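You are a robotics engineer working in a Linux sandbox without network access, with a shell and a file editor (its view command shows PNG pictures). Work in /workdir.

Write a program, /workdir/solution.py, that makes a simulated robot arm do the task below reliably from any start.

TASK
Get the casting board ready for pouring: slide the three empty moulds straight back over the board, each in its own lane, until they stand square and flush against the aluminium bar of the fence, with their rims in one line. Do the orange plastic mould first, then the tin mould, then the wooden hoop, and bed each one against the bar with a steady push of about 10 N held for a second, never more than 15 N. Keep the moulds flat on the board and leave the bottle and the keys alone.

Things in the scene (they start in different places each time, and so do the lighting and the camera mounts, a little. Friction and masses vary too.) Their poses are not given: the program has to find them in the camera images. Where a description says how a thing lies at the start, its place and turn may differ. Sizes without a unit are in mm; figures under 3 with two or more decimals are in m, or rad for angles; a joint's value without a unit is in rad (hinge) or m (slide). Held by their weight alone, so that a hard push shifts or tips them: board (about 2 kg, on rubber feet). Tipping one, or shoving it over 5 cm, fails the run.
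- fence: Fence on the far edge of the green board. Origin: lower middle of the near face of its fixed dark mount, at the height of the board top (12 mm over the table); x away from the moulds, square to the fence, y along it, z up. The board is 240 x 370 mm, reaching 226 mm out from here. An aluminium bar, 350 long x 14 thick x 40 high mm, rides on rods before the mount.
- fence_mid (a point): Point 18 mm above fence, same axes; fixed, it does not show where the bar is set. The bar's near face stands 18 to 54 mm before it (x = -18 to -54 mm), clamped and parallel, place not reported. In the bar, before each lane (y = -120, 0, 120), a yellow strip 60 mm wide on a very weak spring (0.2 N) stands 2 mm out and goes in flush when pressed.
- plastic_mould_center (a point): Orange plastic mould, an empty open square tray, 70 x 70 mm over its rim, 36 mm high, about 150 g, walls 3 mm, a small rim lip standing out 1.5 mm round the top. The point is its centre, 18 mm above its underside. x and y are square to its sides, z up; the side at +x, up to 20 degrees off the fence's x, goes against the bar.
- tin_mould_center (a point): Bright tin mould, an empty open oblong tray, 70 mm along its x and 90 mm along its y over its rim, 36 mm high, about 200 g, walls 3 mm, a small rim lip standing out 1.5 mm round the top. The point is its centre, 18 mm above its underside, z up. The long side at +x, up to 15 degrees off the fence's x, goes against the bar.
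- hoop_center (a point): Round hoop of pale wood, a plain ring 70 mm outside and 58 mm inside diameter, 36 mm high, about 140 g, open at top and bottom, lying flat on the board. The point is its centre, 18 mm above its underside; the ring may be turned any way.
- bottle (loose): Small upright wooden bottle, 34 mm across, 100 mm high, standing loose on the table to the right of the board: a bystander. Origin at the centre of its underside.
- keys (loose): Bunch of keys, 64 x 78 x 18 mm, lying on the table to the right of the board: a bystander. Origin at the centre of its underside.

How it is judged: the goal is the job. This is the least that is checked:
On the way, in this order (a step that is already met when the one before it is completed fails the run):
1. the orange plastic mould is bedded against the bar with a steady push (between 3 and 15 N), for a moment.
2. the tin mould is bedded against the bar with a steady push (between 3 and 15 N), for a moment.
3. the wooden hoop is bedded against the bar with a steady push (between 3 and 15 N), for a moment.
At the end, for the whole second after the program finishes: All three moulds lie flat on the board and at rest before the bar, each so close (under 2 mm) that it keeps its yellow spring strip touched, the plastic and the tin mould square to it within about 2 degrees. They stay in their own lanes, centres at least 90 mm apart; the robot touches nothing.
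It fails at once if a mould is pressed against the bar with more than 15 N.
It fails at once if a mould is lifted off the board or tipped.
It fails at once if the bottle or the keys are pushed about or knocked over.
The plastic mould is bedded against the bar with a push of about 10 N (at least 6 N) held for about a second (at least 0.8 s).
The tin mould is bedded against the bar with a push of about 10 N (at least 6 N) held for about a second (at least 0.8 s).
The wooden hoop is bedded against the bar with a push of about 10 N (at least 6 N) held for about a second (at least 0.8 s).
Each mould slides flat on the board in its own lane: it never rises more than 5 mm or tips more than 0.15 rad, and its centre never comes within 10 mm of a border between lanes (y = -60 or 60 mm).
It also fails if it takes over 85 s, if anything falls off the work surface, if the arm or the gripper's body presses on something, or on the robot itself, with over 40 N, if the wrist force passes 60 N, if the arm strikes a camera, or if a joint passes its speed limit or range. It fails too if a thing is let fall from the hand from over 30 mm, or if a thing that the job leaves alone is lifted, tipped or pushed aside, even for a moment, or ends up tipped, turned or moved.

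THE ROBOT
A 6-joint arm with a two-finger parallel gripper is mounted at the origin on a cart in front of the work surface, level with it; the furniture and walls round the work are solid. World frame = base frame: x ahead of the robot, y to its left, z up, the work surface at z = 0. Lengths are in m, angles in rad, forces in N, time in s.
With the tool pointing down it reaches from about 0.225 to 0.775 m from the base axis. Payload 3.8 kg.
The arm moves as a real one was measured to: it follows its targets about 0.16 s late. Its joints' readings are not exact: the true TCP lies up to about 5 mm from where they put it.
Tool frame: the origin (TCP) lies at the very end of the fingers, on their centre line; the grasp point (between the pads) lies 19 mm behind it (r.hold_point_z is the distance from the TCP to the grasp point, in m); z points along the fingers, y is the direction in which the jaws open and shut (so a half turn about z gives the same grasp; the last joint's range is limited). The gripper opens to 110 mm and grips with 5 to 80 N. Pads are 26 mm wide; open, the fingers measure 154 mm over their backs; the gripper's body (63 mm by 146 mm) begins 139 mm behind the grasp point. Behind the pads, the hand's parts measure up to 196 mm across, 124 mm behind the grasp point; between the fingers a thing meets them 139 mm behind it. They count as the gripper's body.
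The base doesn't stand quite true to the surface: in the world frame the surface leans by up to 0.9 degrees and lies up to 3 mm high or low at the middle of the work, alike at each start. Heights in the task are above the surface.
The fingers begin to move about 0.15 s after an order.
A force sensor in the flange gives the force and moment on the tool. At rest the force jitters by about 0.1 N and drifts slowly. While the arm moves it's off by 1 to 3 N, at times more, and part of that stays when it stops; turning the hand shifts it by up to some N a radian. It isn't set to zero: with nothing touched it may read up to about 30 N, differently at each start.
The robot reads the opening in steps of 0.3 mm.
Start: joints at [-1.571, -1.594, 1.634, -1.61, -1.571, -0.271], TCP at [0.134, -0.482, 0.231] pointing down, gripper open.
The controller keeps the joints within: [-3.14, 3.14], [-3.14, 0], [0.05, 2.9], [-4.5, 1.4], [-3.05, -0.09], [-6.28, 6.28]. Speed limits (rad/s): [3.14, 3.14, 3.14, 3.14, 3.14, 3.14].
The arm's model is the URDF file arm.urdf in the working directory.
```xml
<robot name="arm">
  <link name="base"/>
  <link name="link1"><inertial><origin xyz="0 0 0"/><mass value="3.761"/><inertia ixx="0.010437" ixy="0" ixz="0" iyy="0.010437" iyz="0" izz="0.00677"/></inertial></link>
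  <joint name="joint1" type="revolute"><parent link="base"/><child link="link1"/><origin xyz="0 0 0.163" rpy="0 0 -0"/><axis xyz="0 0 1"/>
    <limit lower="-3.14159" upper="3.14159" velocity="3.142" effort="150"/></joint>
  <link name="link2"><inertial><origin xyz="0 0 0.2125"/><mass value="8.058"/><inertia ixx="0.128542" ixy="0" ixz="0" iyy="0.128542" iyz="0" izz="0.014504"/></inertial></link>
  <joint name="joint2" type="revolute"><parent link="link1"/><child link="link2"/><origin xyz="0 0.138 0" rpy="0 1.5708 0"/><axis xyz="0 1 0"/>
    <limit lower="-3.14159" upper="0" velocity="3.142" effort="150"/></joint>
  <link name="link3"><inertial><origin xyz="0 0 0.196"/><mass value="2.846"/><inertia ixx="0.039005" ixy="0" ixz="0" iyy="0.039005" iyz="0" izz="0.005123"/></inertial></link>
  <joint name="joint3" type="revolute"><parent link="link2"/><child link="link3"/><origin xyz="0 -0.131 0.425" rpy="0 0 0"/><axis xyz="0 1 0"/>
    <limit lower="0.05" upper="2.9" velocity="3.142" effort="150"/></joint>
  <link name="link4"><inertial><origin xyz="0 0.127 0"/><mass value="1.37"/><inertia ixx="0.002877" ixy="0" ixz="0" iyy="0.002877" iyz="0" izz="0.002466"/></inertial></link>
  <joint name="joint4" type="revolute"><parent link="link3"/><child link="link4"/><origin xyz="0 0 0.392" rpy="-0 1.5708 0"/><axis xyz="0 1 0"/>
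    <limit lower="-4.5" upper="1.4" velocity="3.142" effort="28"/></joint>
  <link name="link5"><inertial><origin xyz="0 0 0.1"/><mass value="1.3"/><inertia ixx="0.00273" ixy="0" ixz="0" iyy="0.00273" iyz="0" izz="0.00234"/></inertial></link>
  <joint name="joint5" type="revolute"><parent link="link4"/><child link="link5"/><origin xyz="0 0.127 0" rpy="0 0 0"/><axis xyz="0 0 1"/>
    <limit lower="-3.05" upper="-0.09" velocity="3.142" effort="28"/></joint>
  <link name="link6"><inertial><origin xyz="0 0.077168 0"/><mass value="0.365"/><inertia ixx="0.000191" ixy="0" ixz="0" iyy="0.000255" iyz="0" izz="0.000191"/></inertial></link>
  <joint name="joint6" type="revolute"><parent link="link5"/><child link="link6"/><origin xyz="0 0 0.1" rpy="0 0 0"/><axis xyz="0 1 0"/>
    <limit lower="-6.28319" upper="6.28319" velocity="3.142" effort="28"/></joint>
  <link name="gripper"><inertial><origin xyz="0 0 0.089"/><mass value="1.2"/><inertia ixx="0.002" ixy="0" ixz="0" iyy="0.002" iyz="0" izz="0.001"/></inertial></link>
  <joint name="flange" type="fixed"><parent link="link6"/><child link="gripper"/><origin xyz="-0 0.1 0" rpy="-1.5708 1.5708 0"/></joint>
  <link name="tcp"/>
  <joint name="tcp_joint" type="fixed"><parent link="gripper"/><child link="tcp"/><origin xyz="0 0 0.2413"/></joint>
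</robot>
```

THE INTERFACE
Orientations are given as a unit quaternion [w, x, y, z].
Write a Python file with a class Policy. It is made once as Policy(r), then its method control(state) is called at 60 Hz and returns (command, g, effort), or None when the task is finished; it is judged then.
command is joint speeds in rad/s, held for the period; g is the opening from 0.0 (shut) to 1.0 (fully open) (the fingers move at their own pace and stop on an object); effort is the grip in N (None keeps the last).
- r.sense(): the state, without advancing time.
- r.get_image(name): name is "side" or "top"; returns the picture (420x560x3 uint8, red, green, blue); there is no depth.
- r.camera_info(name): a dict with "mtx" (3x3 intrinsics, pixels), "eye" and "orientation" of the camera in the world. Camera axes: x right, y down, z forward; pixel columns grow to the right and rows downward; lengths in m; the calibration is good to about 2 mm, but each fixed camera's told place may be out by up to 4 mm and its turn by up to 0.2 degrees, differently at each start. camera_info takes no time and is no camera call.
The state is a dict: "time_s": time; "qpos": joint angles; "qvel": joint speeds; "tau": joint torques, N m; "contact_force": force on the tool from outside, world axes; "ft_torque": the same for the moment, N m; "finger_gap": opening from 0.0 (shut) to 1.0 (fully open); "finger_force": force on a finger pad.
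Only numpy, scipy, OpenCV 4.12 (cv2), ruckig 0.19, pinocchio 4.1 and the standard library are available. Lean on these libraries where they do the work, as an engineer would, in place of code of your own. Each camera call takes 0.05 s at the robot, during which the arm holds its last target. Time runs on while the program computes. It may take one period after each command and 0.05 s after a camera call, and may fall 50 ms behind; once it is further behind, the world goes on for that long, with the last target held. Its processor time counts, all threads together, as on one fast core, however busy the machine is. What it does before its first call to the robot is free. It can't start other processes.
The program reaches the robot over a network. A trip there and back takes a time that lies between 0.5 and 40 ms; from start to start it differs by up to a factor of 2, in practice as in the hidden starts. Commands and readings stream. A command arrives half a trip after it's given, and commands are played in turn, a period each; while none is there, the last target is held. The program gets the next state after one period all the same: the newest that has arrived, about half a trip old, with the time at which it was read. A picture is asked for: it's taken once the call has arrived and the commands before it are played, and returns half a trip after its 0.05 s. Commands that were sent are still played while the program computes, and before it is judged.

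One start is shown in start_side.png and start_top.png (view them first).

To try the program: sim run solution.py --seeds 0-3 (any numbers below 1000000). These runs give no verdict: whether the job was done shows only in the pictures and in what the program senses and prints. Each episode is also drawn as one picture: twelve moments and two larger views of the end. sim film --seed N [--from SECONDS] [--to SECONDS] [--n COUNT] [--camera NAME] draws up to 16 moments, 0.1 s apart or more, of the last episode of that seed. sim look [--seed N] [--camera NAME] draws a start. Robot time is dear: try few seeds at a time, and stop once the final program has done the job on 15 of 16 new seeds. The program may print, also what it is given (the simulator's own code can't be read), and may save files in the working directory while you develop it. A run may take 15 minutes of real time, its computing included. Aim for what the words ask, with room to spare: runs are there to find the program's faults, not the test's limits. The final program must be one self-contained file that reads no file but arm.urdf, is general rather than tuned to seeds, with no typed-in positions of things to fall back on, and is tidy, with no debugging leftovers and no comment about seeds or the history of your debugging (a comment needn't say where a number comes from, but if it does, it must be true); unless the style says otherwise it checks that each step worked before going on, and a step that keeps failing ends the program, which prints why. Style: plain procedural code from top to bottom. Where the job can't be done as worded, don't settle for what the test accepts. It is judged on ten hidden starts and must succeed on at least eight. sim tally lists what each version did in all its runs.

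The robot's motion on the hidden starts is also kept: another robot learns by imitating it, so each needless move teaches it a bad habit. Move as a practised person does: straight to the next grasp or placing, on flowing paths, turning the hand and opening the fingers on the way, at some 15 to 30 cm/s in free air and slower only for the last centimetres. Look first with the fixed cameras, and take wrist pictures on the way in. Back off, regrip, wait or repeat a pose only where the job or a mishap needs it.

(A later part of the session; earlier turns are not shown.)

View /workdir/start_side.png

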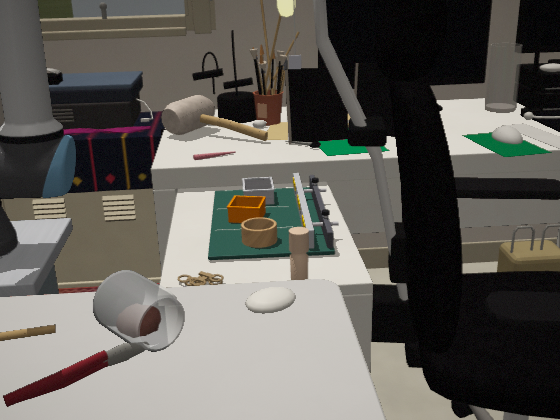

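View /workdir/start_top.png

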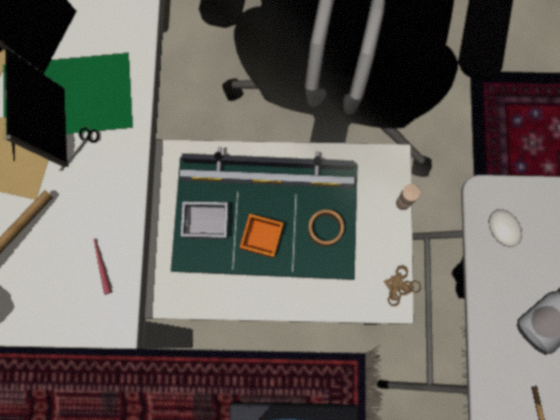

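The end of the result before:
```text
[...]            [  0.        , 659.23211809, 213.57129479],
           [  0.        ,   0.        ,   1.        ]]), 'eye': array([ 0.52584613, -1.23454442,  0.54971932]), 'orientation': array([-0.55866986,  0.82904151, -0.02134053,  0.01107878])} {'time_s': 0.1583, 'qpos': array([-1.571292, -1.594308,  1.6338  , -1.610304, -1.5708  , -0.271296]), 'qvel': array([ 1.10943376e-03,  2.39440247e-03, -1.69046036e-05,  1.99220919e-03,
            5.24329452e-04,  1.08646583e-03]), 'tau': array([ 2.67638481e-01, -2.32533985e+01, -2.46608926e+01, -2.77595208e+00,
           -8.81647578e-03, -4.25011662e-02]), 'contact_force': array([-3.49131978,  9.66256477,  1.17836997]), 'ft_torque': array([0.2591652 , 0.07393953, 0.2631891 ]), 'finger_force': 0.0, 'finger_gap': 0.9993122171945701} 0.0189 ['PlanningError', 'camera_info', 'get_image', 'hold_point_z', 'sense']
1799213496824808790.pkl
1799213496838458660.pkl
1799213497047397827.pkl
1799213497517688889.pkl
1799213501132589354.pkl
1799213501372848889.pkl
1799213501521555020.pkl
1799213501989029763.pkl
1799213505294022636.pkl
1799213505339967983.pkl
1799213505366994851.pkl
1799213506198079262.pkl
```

```bash
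cd /workdir; cat > view.py <<'E'
import pickle,glob,cv2,numpy as np
from scipy.spatial.transform import Rotation as Ro
T=[];S=[]
for f in sorted(glob.glob('data/*.pkl')):
    d=pickle.load(open(f,'rb'))
    print(d['top_info']['eye'].round(4))
    T.append(cv2.resize(d['top'][125:325,140:440,::-1],None,fx=2,fy=2,interpolation=cv2.INTER_CUBIC))
    S.append(cv2.resize(d['side'][150:290,160:370,::-1],None,fx=3,fy=3,interpolation=cv2.INTER_CUBIC))
cv2.imwrite('pics/T.png',np.vstack([np.hstack(T[i:i+3]) for i in range(0,12,3)]))
cv2.imwrite('pics/S.png',np.vstack([np.hstack(S[i:i+3]) for i in range(0,12,3)]))
E
python3 view.py
```

View /workdir/pics/T.png

View /workdir/pics/S.png

```text
[0.3356 0.0045 1.3344]
[ 0.3358 -0.0026  1.3563]
[ 0.3204 -0.0021  1.3611]
[0.3334 0.016  1.3373]
[0.3374 0.003  1.3318]
[0.3115 0.0035 1.3615]
[ 0.3201 -0.0157  1.3609]
[0.3374 0.0145 1.3305]
[0.3103 0.011  1.3514]
[ 0.3077 -0.0024  1.3575]
[3.2390e-01 1.0000e-03 1.3644e+00]
[0.3131 0.0021 1.3317]
```

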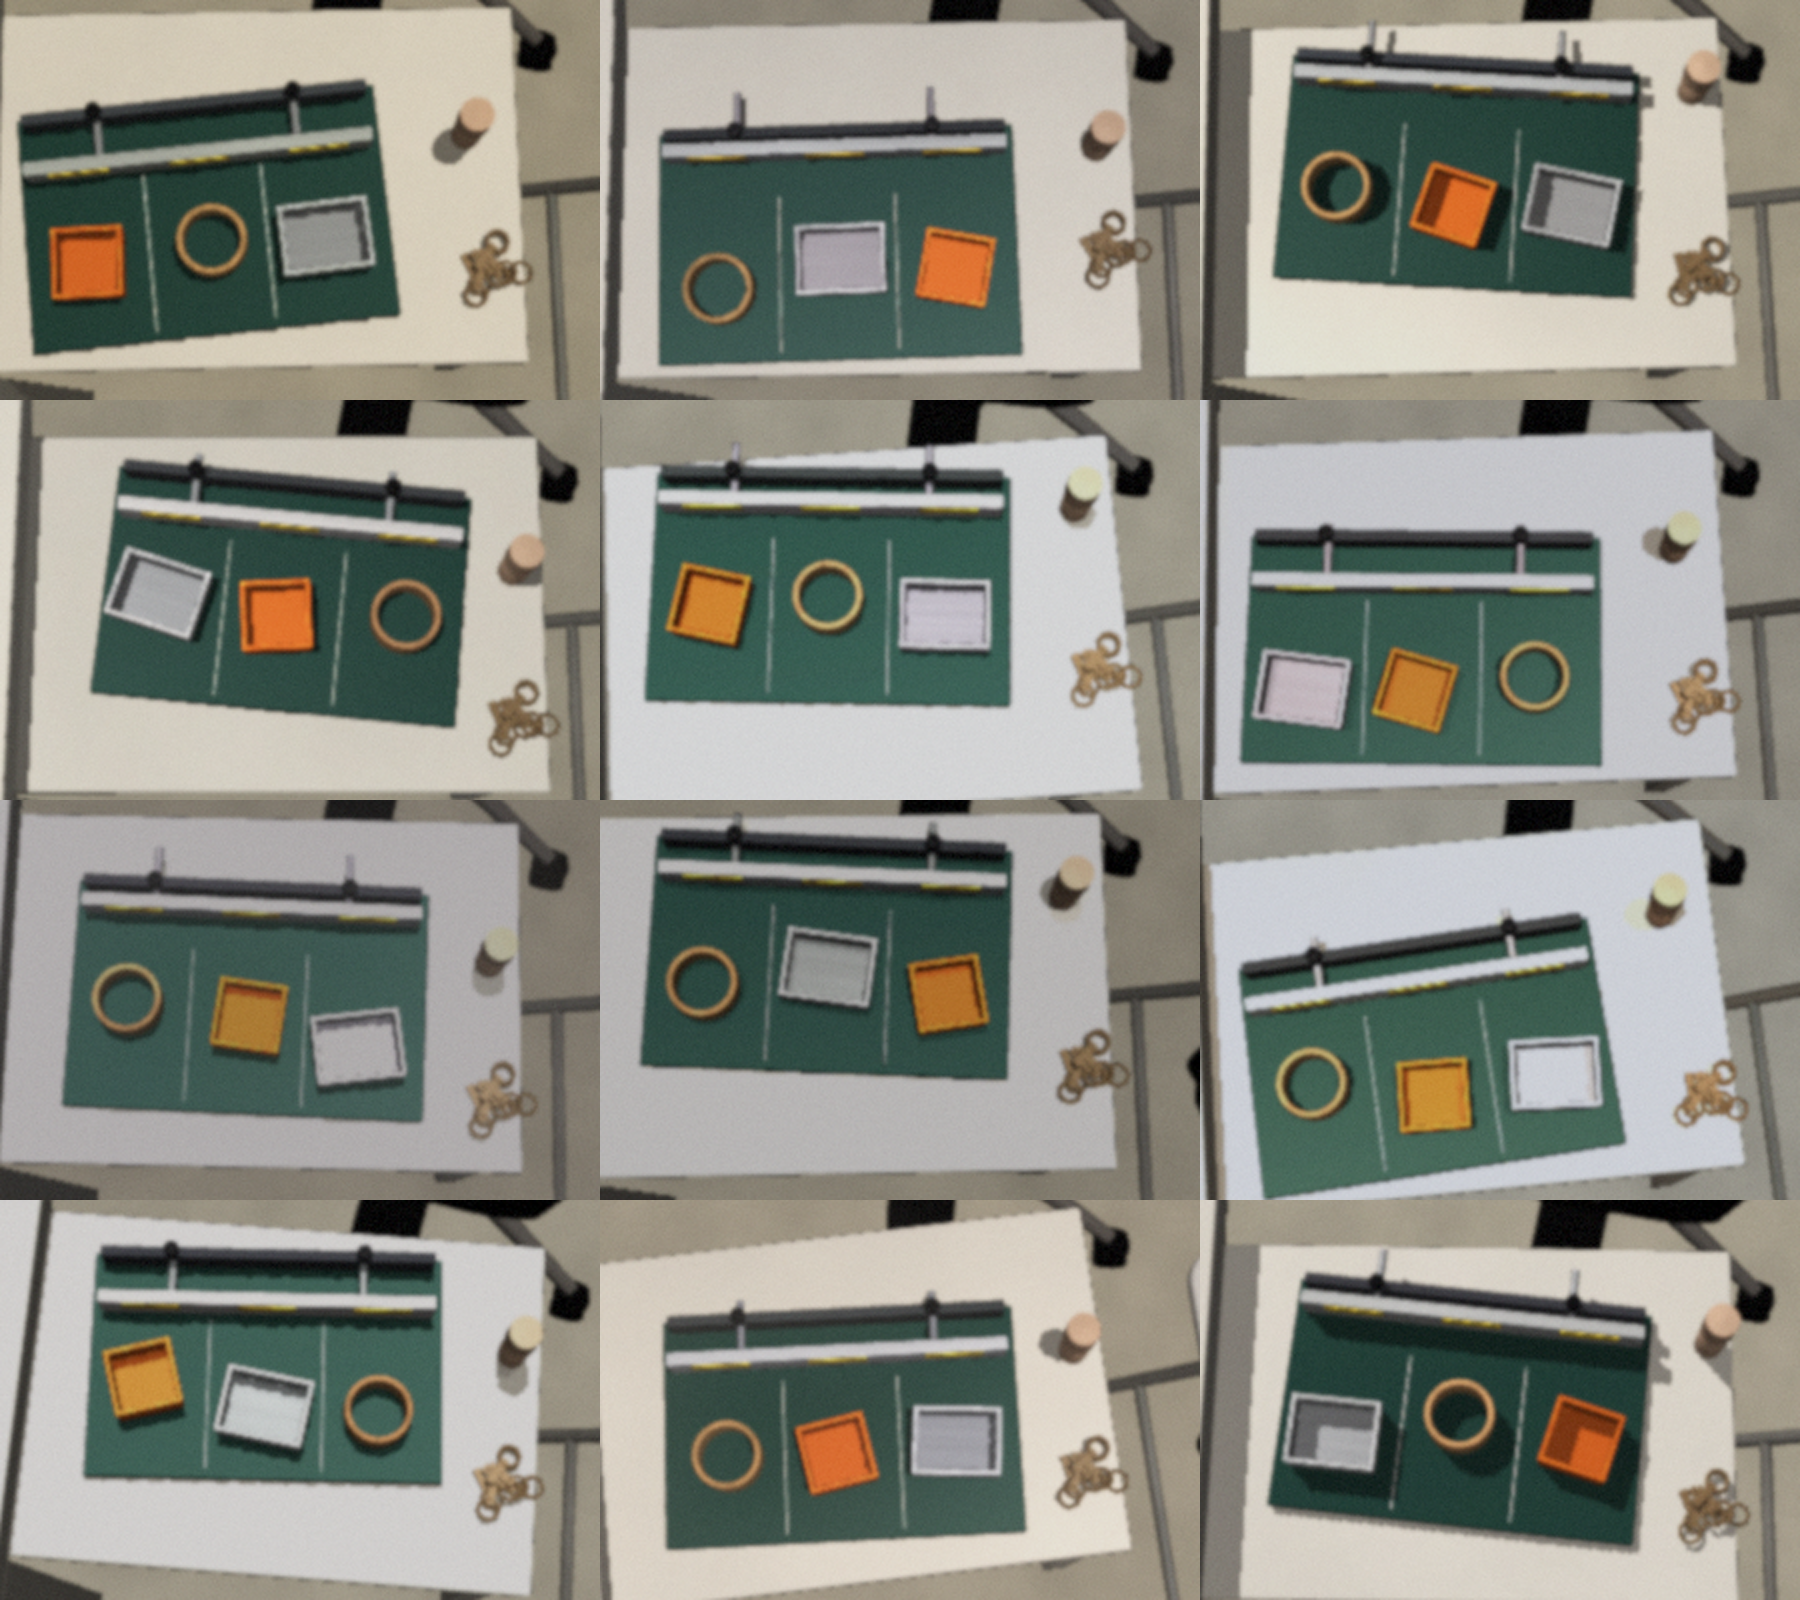

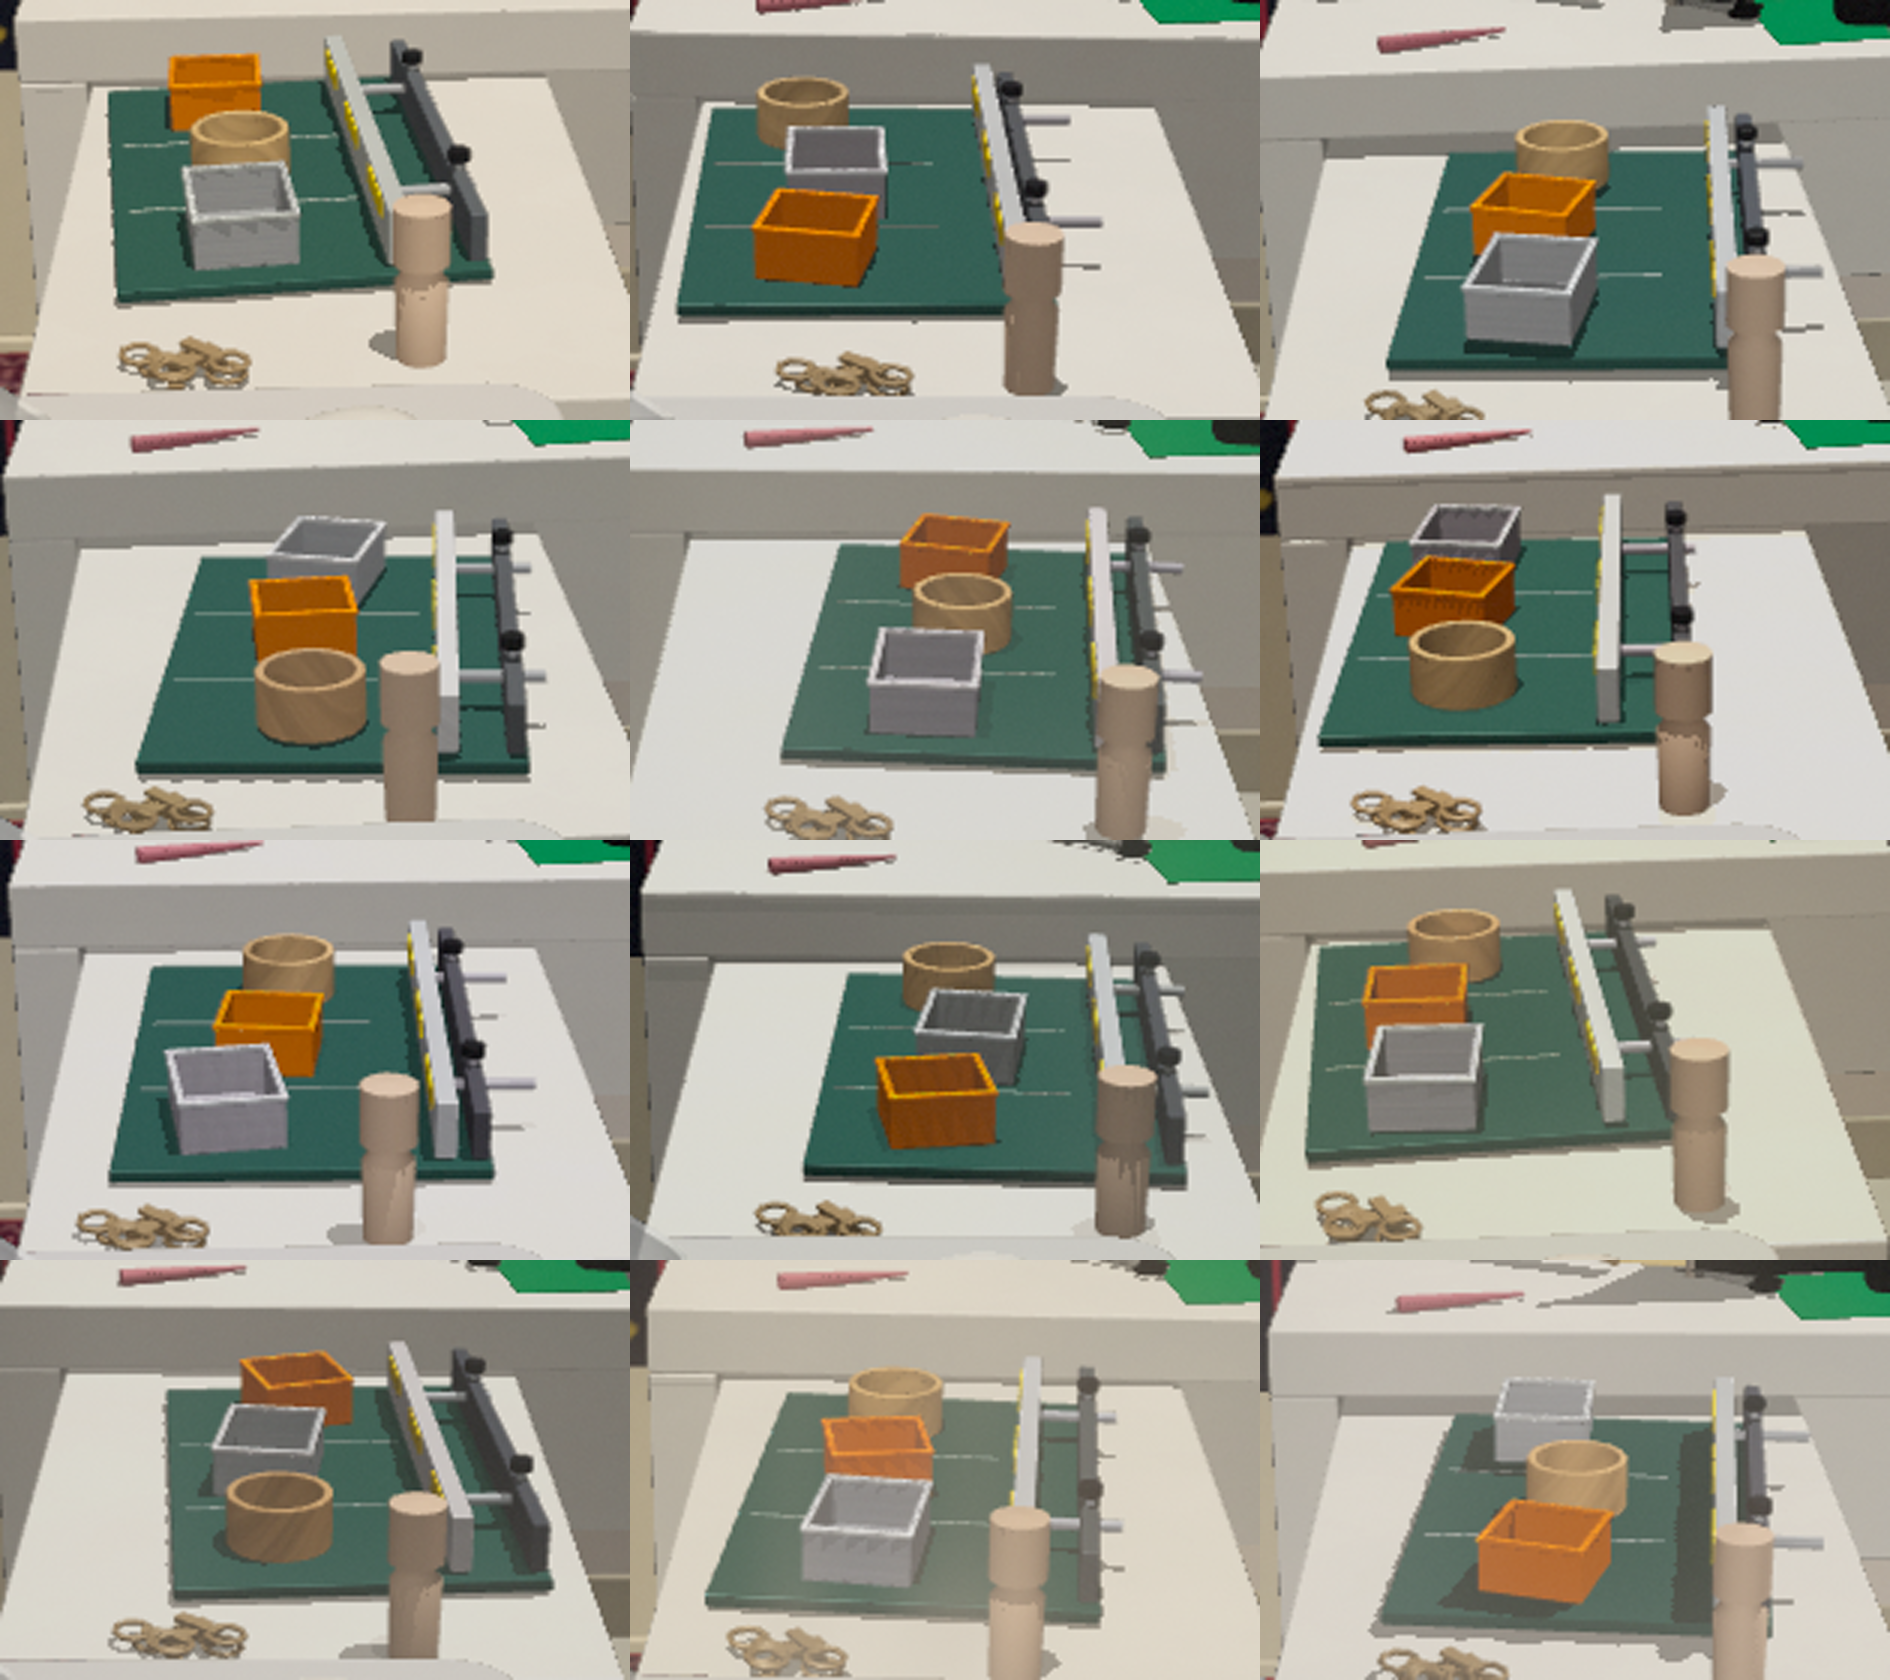

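```bash
cd /workdir; cat > vis.py <<'E'
import cv2
import numpy as np
from scipy.ndimage import map_coordinates
from scipy.optimize import minimize
from scipy.spatial.transform import Rotation

BOARD_TOP = 0.012
BOARD_SIZE = np.array([0.240, 0.370])
BAR_SIZE = np.array([0.014, 0.350])
BAR_TOP = BOARD_TOP + 0.040
RIM_TOP = BOARD_TOP + 0.036
LANES = (-0.120, 0.0, 0.120)
MOULD_SIZE = {"plastic": (0.070, 0.070), "tin": (0.070, 0.090), "hoop": (0.070, 0.070)}
class Failure(Exception): pass

def rot2(a):
    return np.array([[np.cos(a), -np.sin(a)], [np.sin(a), np.cos(a)]])

def place(pose, points):
    """Points given in the plane frame pose = (x, y, yaw), in world xy."""
    return np.asarray(points) @ rot2(pose[2]).T + pose[:2]

def within(pose, points):
    return (np.asarray(points) - pose[:2]) @ rot2(pose[2])

def project(camera, xy, z):
    rotation = Rotation.from_quat(np.roll(camera["orientation"], -1)).as_matrix()
    points = np.concatenate([xy, np.full(xy.shape[:-1] + (1,), z)], axis=-1)
    pixels = (points - camera["eye"]) @ rotation @ camera["mtx"].T
    return pixels[..., :2] / pixels[..., 2:]

def plan_view(image, camera, frame, xs, ys, z):
    grid = np.stack(np.meshgrid(xs, ys, indexing="ij"), axis=-1)
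    pixels = project(camera, place(frame, grid), z).astype(np.float32)
    return cv2.remap(image, pixels, None, cv2.INTER_LINEAR), grid

def is_green(view):
    hue, saturation, _ = cv2.split(cv2.cvtColor(cv2.blur(view, (3, 3)), cv2.COLOR_RGB2HSV))
    return (hue > 55) & (hue < 100) & (saturation > 45)

def enclosing_rectangle(points):
    centre, size, degrees = cv2.minAreaRect(points.astype(np.float32))
    turns = round(degrees / 90)
    return np.array([*centre, np.radians(degrees - 90 * turns)]), np.array(size[::-1] if turns % 2 else size)

def rectangle_outline(size, sides=((1,0),(-1,0),(0,1),(0,-1))):
    normals = np.repeat(np.array(sides, float), 30, axis=0)
    along = np.tile(np.linspace(-0.9, 0.9, 30), len(sides))[:, None] * np.abs(normals[:, ::-1])
    return (normals + along) * np.asarray(size) / 2, normals

def mould_outline(name):
    if name != "hoop":
        return rectangle_outline(MOULD_SIZE[name])
    angles = np.linspace(0, 2 * np.pi, 120, endpoint=False)
    normals = np.stack([np.cos(angles), np.sin(angles)], axis=1)
    return normals * MOULD_SIZE[name][0] / 2, normals

def edge_contrast(channel, camera, outline, z, pose):
    points, normals = outline
    pixels = project(camera, place(pose, [points - 0.002 * normals, points + 0.002 * normals]), z)
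    inside, outside = map_coordinates(channel, [pixels[..., 1], pixels[..., 0]], order=1, output=float)
    return inside - outside

def fit_outline(channel, camera, outline, z, guess):
    steps = np.diag([0.003, 0.003, 0.04])
    fit = minimize(lambda pose: -edge_contrast(channel, camera, outline, z, pose).mean(), guess, method="Nelder-Mead",
                   options={"initial_simplex": np.vstack([guess, guess + steps]), "xatol": 1e-4, "fatol": 0.02})
    return fit.x, -fit.fun

def find_board(image, camera):
    view, grid = plan_view(image, camera, np.zeros(3), np.arange(0.2, 0.85, 0.002), np.arange(-0.45, 0.45, 0.002), BOARD_TOP)
    green = cv2.morphologyEx(is_green(view).astype(np.uint8), cv2.MORPH_OPEN, np.ones((3, 3)))
    green = cv2.morphologyEx(green, cv2.MORPH_CLOSE, np.ones((7, 7)))
    count, labels, stats, _ = cv2.connectedComponentsWithStats(green)
    for label in 1 + np.argsort(-stats[1:, cv2.CC_STAT_AREA]):
        pose, size = enclosing_rectangle(grid[labels == label])
        if abs(size[1] - BOARD_SIZE[1]) < 0.02 and 0.14 < size[0] < BOARD_SIZE[0] + 0.03:
            pose[:2] = place(pose, [(BOARD_SIZE[0] - size[0]) / 2, 0])
            outline = rectangle_outline(BOARD_SIZE, ((-1, 0), (0, 1), (0, -1)))
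            return fit_outline(255 - image[..., 0], camera, outline, BOARD_TOP, pose)[0]
    raise Failure("the green board is not in the picture")

def find_bar(image, camera, board):
    blue = image[..., 2]
    outline = rectangle_outline(BAR_SIZE, ((1, 0), (-1, 0)))
    mount = 0.226 - BOARD_SIZE[0] / 2
    guesses = [np.append(place(board, [mount + x + BAR_SIZE[0] / 2, 0]), board[2]) for x in np.arange(-0.062, -0.010, 0.001)]
    guess = max(guesses, key=lambda pose: edge_contrast(blue, camera, outline, BAR_TOP, pose).mean())
    bar, contrast = fit_outline(blue, camera, outline, BAR_TOP, guess)
    if contrast < 15 or abs(bar[2] - board[2]) > 0.03:
        raise Failure("the bar is not in the picture")
    print('bar',contrast,np.degrees(bar[2]-board[2]),within(board,bar[:2])[0]-.007-mount)
    bar[:2] = place(bar, [-BAR_SIZE[0] / 2, within(bar, board[:2])[1]])
    return bar

def find_moulds(image, camera, board, bar):
    near_edge = within(bar, board[:2])[0] - BOARD_SIZE[0] / 2
    view, grid = plan_view(image, camera, bar, np.arange(near_edge + 0.003, -0.012, 0.001), np.arange(-0.178, 0.178, 0.001), RIM_TOP)
    red = view[..., 0]
    solid = (~is_green(view) & (red > np.median(red) + 25)).astype(np.uint8)
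    solid = cv2.morphologyEx(solid, cv2.MORPH_CLOSE, np.ones((3, 3)))
    moulds = {}
    for contour in cv2.findContours(solid, cv2.RETR_EXTERNAL, cv2.CHAIN_APPROX_NONE)[0]:
        pass
    return view, solid
E
cat > t1.py <<'E'
from vis import *
import pickle,glob
V=[]
for f in sorted(glob.glob('data/*.pkl')):
    d=pickle.load(open(f,'rb')); im,c=d['top'],d['top_info']
    b=find_board(im,c); bar=find_bar(im,c,b); print(b.round(4),bar.round(4))
    v,s=find_moulds(im,c,b,bar)
    o=np.zeros((200,720,3),np.uint8); o[:len(v),:v.shape[1]]=v[...,::-1]; o[:len(v),360:360+v.shape[1]]=s[...,None]*255;V.append(o)
cv2.imwrite('pics/V.png',np.vstack([np.hstack(V[i:i+2]) for i in range(0,12,2)]))
d=pickle.load(open(sorted(glob.glob('data/*.pkl'))[3],'rb'))
def ray(c,p):
    R=Rotation.from_quat(np.roll(c["orientation"], -1)).as_matrix(); v=R@np.linalg.solve(c['mtx'],[*p,1]); return c['eye'],v/np.linalg.norm(v)
for n,a,b in [('soap',(505,228),(270,299)),('cup',(548,322),(140,312)),('file',(103,266),(214,155)),('bottle',(411,193),(298,232)),('chair arm',(316,98),(368,130))]:
    (e1,v1),(e2,v2)=ray(d['top_info'],a),ray(d['side_info'],b)
    t=np.linalg.lstsq(np.c_[v1,-v2],e2-e1,rcond=None)[0]; print(n,(e1+t[0]*v1).round(3),(e2+t[1]*v2).round(3))
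import pinocchio as pin
m=pin.buildModelFromUrdf('arm.urdf');da=m.createData();pin.framesForwardKinematics(m,da,d['state']['qpos']);print(da.oMf[m.getFrameId('tcp')])
E
python3 t1.py
```

View /workdir/pics/V.png

```text
bar 68.82132338241117 -0.04020409904283799 -0.05264252620037707
[0.5249 0.095  0.0892] [0.578  0.0997 0.0885]
bar 88.43418965126385 -0.057606371554988337 -0.01921844034136551
[0.5103 0.0724 0.0193] [0.597  0.0739 0.0183]
bar 90.92020847405189 -0.04737966728069546 -0.021686112899220122
[ 0.5841  0.0485 -0.0817] [ 0.6682  0.0415 -0.0825]
bar 89.58511178360779 -0.03570708501363606 -0.04263344478004004
[ 0.5787  0.0357 -0.098 ] [ 0.6418  0.0294 -0.0986]
bar 95.41187039041868 0.18421422060281706 -0.03097406604343797
[ 0.5968  0.0682 -0.0893] [ 0.6716  0.0617 -0.086 ]
bar 88.14734990043215 -0.006834249821473735 -0.05026853509087887
[ 0.5168  0.0851 -0.0453] [ 0.5725  0.0826 -0.0455]
bar 77.47192068909538 -0.01724968932449092 -0.021821680376466285
[ 0.5487  0.051  -0.0229] [ 0.6328  0.0491 -0.0232]
bar 82.0574464463905 -0.10511590841991407 -0.03626200298515293
[ 0.5966  0.0547 -0.0524] [ 0.6662  0.0509 -0.0543]
bar 93.28965445159041 -0.03144593295123899 -0.040151953878779886
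[0.5158 0.0774 0.0569] [0.5815 0.0811 0.0564]
bar 85.25802247086888 -0.03853706249728666 -0.04965930464173122
[0.5948 0.0577 0.0542] [0.651  0.0607 0.0535]
bar 82.89159556560193 -0.05798599660774143 -0.04295387873009672
[ 0.5395  0.0519 -0.0717] [ 0.6024  0.0473 -0.0727]
bar 90.63629147057304 -0.10378370641795467 -0.022295913994904312
[ 0.5644  0.045  -0.0915] [ 0.6477  0.0372 -0.0933]
soap [ 0.553 -0.4    0.076] [ 0.547 -0.4    0.075]
cup [ 0.371 -0.461  0.099] [ 0.375 -0.46   0.099]
file [0.481 0.378 0.074] [0.444 0.375 0.068]
bottle [ 0.617 -0.215  0.101] [ 0.604 -0.216  0.098]
chair arm [ 0.764 -0.029  0.223] [ 0.755 -0.029  0.219]
  R =
   -0.267499     0.963558 -1.32037e-07
    0.963558     0.267499   4.6576e-06
 4.52319e-06  1.11868e-06           -1
  p =  0.133761 -0.481774  0.231099
```

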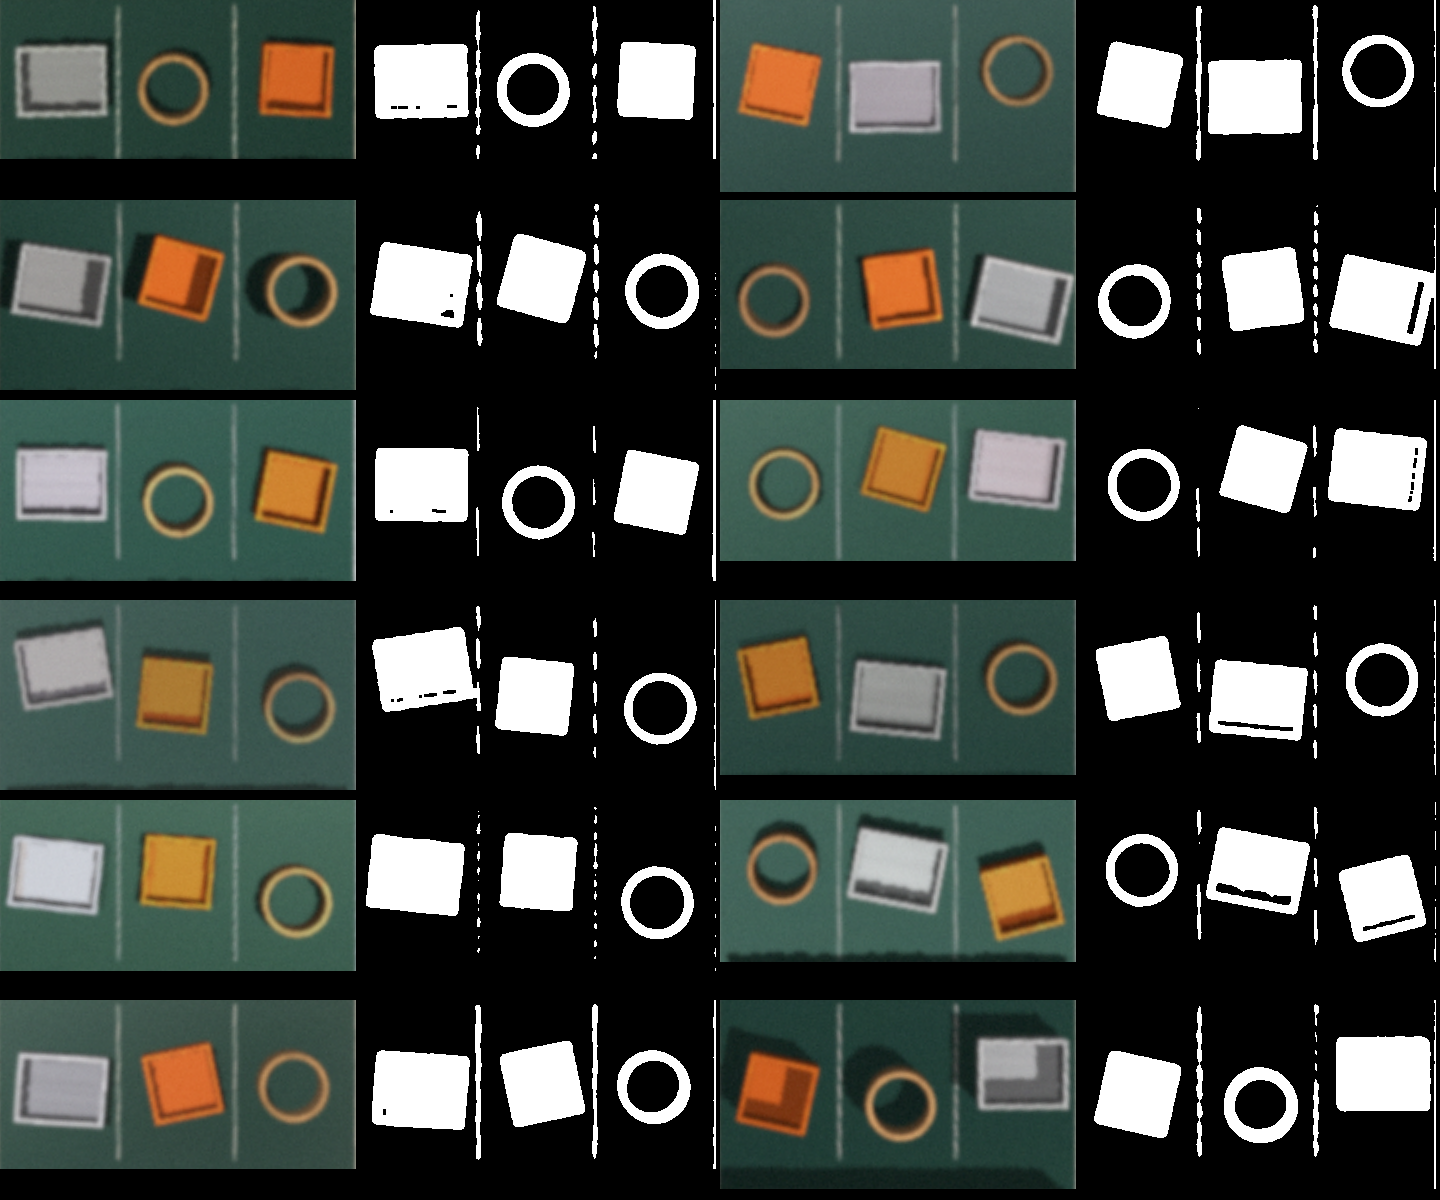

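```bash
cd /workdir; python3 - <<'E'
s=open('vis.py').read()
s=s[:s.index('def find_moulds')]+'''def find_moulds(image, camera, board, bar):
    red = image[..., 0]
    near_edge = within(bar, board[:2])[0] - BOARD_SIZE[0] / 2
    fits = []
    for lane in LANES:
        view, grid = plan_view(red, camera, bar, np.arange(near_edge + 0.005, -0.015, 0.002), lane + np.arange(-0.052, 0.053, 0.002), RIM_TOP)
        bright = cv2.threshold(view, np.percentile(view, 25) + 35, 1, cv2.THRESH_BINARY)[1]
        bright = cv2.morphologyEx(bright, cv2.MORPH_CLOSE, np.ones((3, 3)))
        count, labels, stats, _ = cv2.connectedComponentsWithStats(bright)
        if count < 2:
            raise Failure("a lane is empty")
        blob = enclosing_rectangle(grid[labels == 1 + np.argmax(stats[1:, cv2.CC_STAT_AREA])])[0]
        guess = np.append(place(bar, blob[:2]), bar[2] + np.clip(blob[2], -0.35, 0.35))
        fits.append([fit_outline(red, camera, mould_outline(name), RIM_TOP, guess) for name in MOULD_SIZE])
    contrasts = np.array([[contrast for _, contrast in lane] for lane in fits])
    print(contrasts.round().tolist())
    moulds = {}
    for lane, kind in zip(*linear_sum_assignment(contrasts, maximize=True)):
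        name, (pose, contrast) = list(MOULD_SIZE)[kind], fits[lane][kind]
        moulds[name] = np.append(within(bar, pose[:2]), 0.0 if name == "hoop" else pose[2] - bar[2])
    return moulds
'''
s=s.replace('import minimize','import linear_sum_assignment, minimize').replace("    print('bar'","    #print('bar'")
open('vis.py','w').write(s)
E
cat > t1.py <<'E'
from vis import *
import pickle,glob,time
for f in sorted(glob.glob('data/*.pkl')):
  d=pickle.load(open(f,'rb')); c=d['top_info']
  for im in (d['top'],d['top2']):
    t=time.process_time()
    b=find_board(im,c); bar=find_bar(im,c,b)
    m=find_moulds(im,c,b,bar)
    print('   ',round(time.process_time()-t,2),{k:(v*[1e3,1e3,57.3]).round(1).tolist() for k,v in sorted(m.items())})
E
python3 t1.py
```

```text
[[49.0, 86.0, 20.0], [41.0, 22.0, 90.0], [102.0, 63.0, 37.0]]
    0.09 {'hoop': [-80.7, -5.1, 0.0], 'plastic': [-90.2, 118.6, -3.6], 'tin': [-89.3, -117.2, 1.1]}
[[48.0, 86.0, 20.0], [40.0, 23.0, 90.0], [102.0, 63.0, 38.0]]
    0.08 {'hoop': [-80.6, -5.1, 0.0], 'plastic': [-90.1, 118.6, -3.7], 'tin': [-89.2, -117.1, 1.1]}
[[99.0, 42.0, 44.0], [49.0, 83.0, 20.0], [30.0, 19.0, 72.0]]
    0.08 {'hoop': [-132.9, 119.7, 0.0], 'plastic': [-119.2, -118.5, -11.7], 'tin': [-107.0, -3.1, -0.9]}
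[[99.0, 43.0, 44.0], [50.0, 82.0, 20.0], [30.0, 19.0, 72.0]]
    0.07 {'hoop': [-132.9, 119.7, 0.0], 'plastic': [-119.2, -118.5, -11.7], 'tin': [-106.9, -3.1, -0.9]}
[[38.0, 81.0, 34.0], [102.0, 59.0, 32.0], [45.0, 16.0, 95.0]]
    0.07 {'hoop': [-110.0, 123.8, 0.0], 'plastic': [-122.8, 2.8, -15.1], 'tin': [-116.5, -117.0, -8.8]}
[[38.0, 79.0, 17.0], [102.0, 59.0, 32.0], [45.0, 16.0, 95.0]]
    0.08 {'hoop': [-110.0, 123.8, 0.0], 'plastic': [-122.7, 2.8, -15.2], 'tin': [-116.3, -117.0, -8.7]}
[[38.0, 15.0, 82.0], [108.0, 70.0, 40.0], [75.0, 89.0, 24.0]]
    0.08 {'hoop': [-78.8, -124.2, 0.0], 'plastic': [-91.1, 4.5, 7.4], 'tin': [-80.3, 124.0, -12.4]}
[[38.0, 15.0, 82.0], [108.0, 71.0, 41.0], [75.0, 89.0, 23.0]]
    0.08 {'hoop': [-78.8, -124.3, 0.0], 'plastic': [-91.1, 4.5, 7.5], 'tin': [-80.5, 124.0, -12.3]}
[[56.0, 93.0, 22.0], [41.0, 23.0, 95.0], [94.0, 59.0, 34.0]]
    0.08 {'hoop': [-89.9, -0.0, 0.0], 'plastic': [-100.0, 117.9, -11.2], 'tin': [-107.5, -117.2, 0.1]}
[[56.0, 93.0, 22.0], [41.0, 25.0, 95.0], [94.0, 60.0, 34.0]]
    0.08 {'hoop': [-89.9, -0.0, 0.0], 'plastic': [-100.1, 117.9, -11.2], 'tin': [-107.5, -117.2, 0.1]}
[[33.0, 13.0, 85.0], [83.0, 55.0, 35.0], [61.0, 84.0, 30.0]]
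    0.07 {'hoop': [-88.2, -114.5, 0.0], 'plastic': [-103.5, 5.2, -15.7], 'tin': [-103.4, 118.8, -6.8]}
[[34.0, 13.0, 85.0], [82.0, 55.0, 35.0], [61.0, 84.0, 30.0]]
    0.07 {'hoop': [-88.3, -114.5, 0.0], 'plastic': [-103.5, 5.2, -15.7], 'tin': [-103.3, 118.9, -6.7]}
[[45.0, 68.0, 21.0], [67.0, 28.0, 27.0], [29.0, 12.0, 68.0]]
    0.07 {'hoop': [-93.2, 121.4, 0.0], 'plastic': [-105.5, -3.4, -5.9], 'tin': [-132.2, -115.3, 8.9]}
[[45.0, 68.0, 21.0], [67.0, 29.0, 27.0], [29.0, 20.0, 69.0]]
    0.07 {'hoop': [-93.2, 121.4, 0.0], 'plastic': [-105.5, -3.4, -5.8], 'tin': [-132.2, -115.3, 8.9]}
[[83.0, 34.0, 33.0], [47.0, 76.0, 18.0], [35.0, 23.0, 81.0]]
    0.07 {'hoop': [-107.2, 123.5, 0.0], 'plastic': [-108.6, -120.5, 11.2], 'tin': [-87.0, -0.3, -5.6]}
[[83.0, 50.0, 33.0], [46.0, 76.0, 18.0], [35.0, 23.0, 81.0]]
    0.07 {'hoop': [-107.2, 123.5, 0.0], 'plastic': [-108.6, -120.5, 11.2], 'tin': [-87.0, -0.3, -5.6]}
[[56.0, 87.0, 25.0], [87.0, 51.0, 36.0], [38.0, 14.0, 87.0]]
    0.07 {'hoop': [-80.5, 118.7, 0.0], 'plastic': [-110.8, -0.3, -4.3], 'tin': [-107.7, -123.0, -6.4]}
[[56.0, 87.0, 25.0], [87.0, 51.0, 36.0], [38.0, 22.0, 87.0]]
    0.07 {'hoop': [-80.6, 118.8, 0.0], 'plastic': [-110.8, -0.3, -4.2], 'tin': [-107.7, -123.0, -6.3]}
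[[36.0, 15.0, 82.0], [55.0, 86.0, 25.0], [83.0, 55.0, 29.0]]
    0.07 {'hoop': [-103.9, -116.5, 0.0], 'plastic': [-75.4, 124.0, 14.3], 'tin': [-102.9, -0.5, -10.9]}
[[34.0, 15.0, 82.0], [54.0, 86.0, 25.0], [83.0, 55.0, 29.0]]
    0.07 {'hoop': [-104.0, -116.5, 0.0], 'plastic': [-75.4, 124.1, 14.3], 'tin': [-102.9, -0.5, -11.0]}
[[50.0, 87.0, 18.0], [96.0, 63.0, 38.0], [36.0, 22.0, 78.0]]
    0.08 {'hoop': [-92.8, 115.6, 0.0], 'plastic': [-96.0, 4.3, 11.7], 'tin': [-89.9, -117.3, -4.4]}
[[50.0, 87.0, 18.0], [96.0, 62.0, 38.0], [36.0, 23.0, 78.0]]
    0.07 {'hoop': [-92.8, 115.6, 0.0], 'plastic': [-96.0, 4.2, 11.8], 'tin': [-89.9, -117.3, -4.4]}
[[103.0, 42.0, 32.0], [49.0, 18.0, 102.0], [47.0, 91.0, 15.0]]
    0.07 {'hoop': [-94.9, 2.5, 0.0], 'plastic': [-106.4, -120.7, -12.5], 'tin': [-126.7, 125.2, 0.1]}
[[103.0, 65.0, 32.0], [49.0, 26.0, 102.0], [47.0, 91.0, 15.0]]
    0.08 {'hoop': [-94.9, 2.4, 0.0], 'plastic': [-106.4, -120.7, -12.6], 'tin': [-126.7, 125.1, 0.1]}
```

```bash
cd /workdir; mkdir -p logs; cp vis.py exp.py; sed -i '/print(contrasts/d' exp.py; cat >> exp.py <<'E'

import pinocchio as pin, pickle
from types import SimpleNamespace
DT = 1/60
PUSH_Z = BOARD_TOP + 0.018
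TRAVEL_Z = RIM_TOP + 0.025
FINGER_GAP = 0.036
FINGER_HALF_WIDTH = 0.013

def tcp_placement(arm, q):
    pin.framesForwardKinematics(arm.model, arm.data, q)
    return arm.data.oMf[arm.tcp]

def hand_pose(arm, q):
    tcp = tcp_placement(arm, q)
    yaw = np.arctan2(-tcp.rotation[0, 1], tcp.rotation[1, 1])
    return np.array([*within(arm.bar, tcp.translation[:2]), tcp.translation[2], yaw - arm.bar[2]])

def step(arm, pose):
    goal = pin.SE3(pin.rpy.rpyToMatrix(0, np.pi, pose[3] + arm.bar[2]), np.append(place(arm.bar, pose[:2]), pose[2]))
    q = arm.q.copy()
    for _ in range(2):
        error = pin.log6(tcp_placement(arm, q).actInv(goal)).vector
        q += np.linalg.solve(pin.computeFrameJacobian(arm.model, arm.data, q, arm.tcp), error)
    speeds = np.clip((q - arm.q) / DT, -2, 2)
    arm.q = arm.q + speeds * DT
    arm.pose = np.array(pose)
    arm.state = yield speeds, FINGER_GAP / 0.110, 40.
    f = arm.state["contact_force"]
    arm.force = np.append(f[:2] @ rot2(arm.bar[2]), f[2])
    arm.log.append([arm.state['time_s'], *pose, *hand_pose(arm, arm.state['qpos']), *arm.force, *arm.state['ft_torque'], arm.state['finger_gap'], arm.tag])

def plan(start, legs):
    """legs: (pose, speed, corner radius)"""
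    corners = [np.array(start)] + [np.array(leg[0], float) for leg in legs]
    points, limits = [corners[0][None]], [[0.0]]
    for i, (_, speed, radius) in enumerate(legs, 1):
        here, back = corners[i], corners[i - 1] - corners[i]
        entry = here + back * min(0.5, radius / np.linalg.norm(back[:3]))
        count = 2 + int(np.linalg.norm((entry - points[-1][-1])[:3]) / 0.0005)
        points.append(np.linspace(points[-1][-1], entry, count)[1:])
        limits.append(np.full(count - 1, speed))
        if radius:
            ahead = corners[i + 1] - here
            leave = here + ahead * min(0.5, radius / np.linalg.norm(ahead[:3]))
            u = np.linspace(0, 1, 41)[1:, None]
            points.append((1 - u) ** 2 * entry + 2 * u * (1 - u) * here + u ** 2 * leave)
            limits.append(np.linspace(speed, legs[i][1], 40))
    points, limits = np.concatenate(points), np.concatenate(limits)
    keep = np.append(True, np.linalg.norm(np.diff(points[:, :3], axis=0), axis=1) > 1e-7)
    points, limits = points[keep], limits[keep]
    chords = np.diff(points[:, :3], axis=0)
    lengths = np.linalg.norm(chords, axis=1)
    bends = np.linalg.norm(np.diff(chords / lengths[:, None], axis=0), axis=1) / lengths[1:]
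    A = 0.7
    limits[1:-1] = np.minimum(limits[1:-1], np.sqrt(A / np.maximum(bends, 1e-6)))
    limits[-1] = 0
    s = np.append(0, np.cumsum(lengths))
    squared = np.minimum.accumulate(limits ** 2 - 2 * A * s) + 2 * A * s
    squared = np.minimum.accumulate((squared + 2 * A * s)[::-1])[::-1] - 2 * A * s
    v = np.sqrt(np.maximum(squared, 0))
    times = np.append(0, np.cumsum(2 * lengths / (v[1:] + v[:-1])))
    window = np.hanning(14); window /= window.sum()
    ticks = np.arange(-len(window), times[-1] / DT + len(window)) * DT
    return np.stack([np.convolve(np.interp(ticks, times, c), window, "valid") for c in points.T], axis=1)

def behind(mould, distance, z):
    return np.array([*place(mould, [-distance, 0]), z, mould[2]])

def job(r):
    model = pin.buildModelFromUrdf("arm.urdf")
    arm = SimpleNamespace(model=model, data=model.createData(), tcp=model.getFrameId("tcp"), log=[], tag=0)
    image, camera = r.get_image("top"), r.camera_info("top")
    board = find_board(image, camera); arm.bar = find_bar(image, camera, board)
    moulds = find_moulds(image, camera, board, arm.bar)
    print(arm.bar, moulds)
    arm.q = r.sense()["qpos"].copy(); arm.pose = hand_pose(arm, arm.q)
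    pics = {'first': image, 'top_info': camera, 'side_info': r.camera_info('side'), 'bar': arm.bar}
    for k, name in enumerate(MOULD_SIZE):
        m = moulds[name]
        reach = 0.035 + FINGER_HALF_WIDTH - (0.005 if name == 'hoop' else 0)
        p = arm.pose
        if k == 0:
            legs = [(behind(m, reach + 0.03, p[2]) + [-0.03, -0.12, -0.03, 0], 0.28, 0.15), (behind(m, reach + 0.025, TRAVEL_Z), 0.28, 0.03)]
        else:
            legs = [(p + [-0.015, 0, 0, 0], 0.06, 0.008), ([p[0] - 0.02, p[1], TRAVEL_Z, p[3]], 0.2, 0.025), (behind(m, reach + 0.025, TRAVEL_Z), 0.25, 0.025)]
        legs.append((behind(m, reach + 0.02, PUSH_Z), 0.15, 0.01))
        legs.append((behind(m, reach + 0.008, PUSH_Z), 0.08, 0))
        end = np.array([-0.035, m[1], 0])
        near = end - [0.012, 0, 0]
        legs.append((behind(m, reach, PUSH_Z), 0.04, 0))
        for u in np.linspace(0, 1, 9)[1:]:
            legs.append((behind(m + u * (near - m), reach, PUSH_Z), 0.05, 0))
        legs.append((behind(end + [0.02, 0, 0], reach, PUSH_Z), 0.003, 0))
        arm.tag = 10 * k
        hist = []
        for pose in plan(p, legs):
            yield from step(arm, pose)
            if pose[2] < PUSH_Z + 1e-4 and pose[0] > near[0] - reach + 0.001 and abs(pose[1] - m[1]) < 0.001:
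                arm.tag = 10 * k + 1
                hist.append(arm.force[0])
                if len(hist) > 20 and np.mean(hist[8:20]) - hist[-1] > 2.0: break
        zero = np.mean(hist[8:20])
        arm.tag = 10 * k + 2
        for i in range(30): yield from step(arm, arm.pose)
        arm.tag = 10 * k + 3
        for i in range(150):
            yield from step(arm, arm.pose + [np.clip((10 - (zero - arm.force[0])) * 0.0001, -.001, .001) * DT, 0, 0, 0])
        pics[name] = r.get_image('top'), r.get_image('side')
    p = arm.pose; arm.tag = 30
    for pose in plan(p, [(p + [-0.015, 0, 0, 0], 0.06, 0.008), (p + [-0.04, 0, 0.08, 0], 0.2, 0)]):
        yield from step(arm, pose)
    for i in range(15): yield from step(arm, arm.pose)
    pics['end'] = r.get_image('top'), r.get_image('side')
    pickle.dump((np.array(arm.log), pics), open('/workdir/logs/%.4f.pkl' % camera['eye'][0], 'wb'))

class Policy:
    def __init__(self, r):
        self.job = job(r); self.started = False
    def control(self, state):
        try:
            if not self.started:
                self.started = True
                return next(self.job)
            return self.job.send(state)
        except StopIteration:
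            return None
E
sim run exp.py --seeds 0; ls logs pics
```

```text
seed 0: ran (33.0 s, 0.08 s of it while the program computed)
  peaks (forces smoothed over 0.04 s; joint_speed as a share of its limit): {'wrist_N': 11.17, 'joint_speed': 0.25}
  printed:
    [ 0.64178494  0.02942528 -0.09863823] {'hoop': array([-0.07881685, -0.12419092,  0.        ]), 'plastic': array([-0.09109787,  0.00450444,  0.12913143]), 'tin': array([-0.08031925,  0.12398732, -0.21637047])}
seed 0 drawn, picture: /workdir/pics/film_13_0.png
1 run
logs:
0.3334.pkl

pics:
S.png
T.png
V.png
film_13_0.png
look_1.png
look_2.png
look_3.png
```

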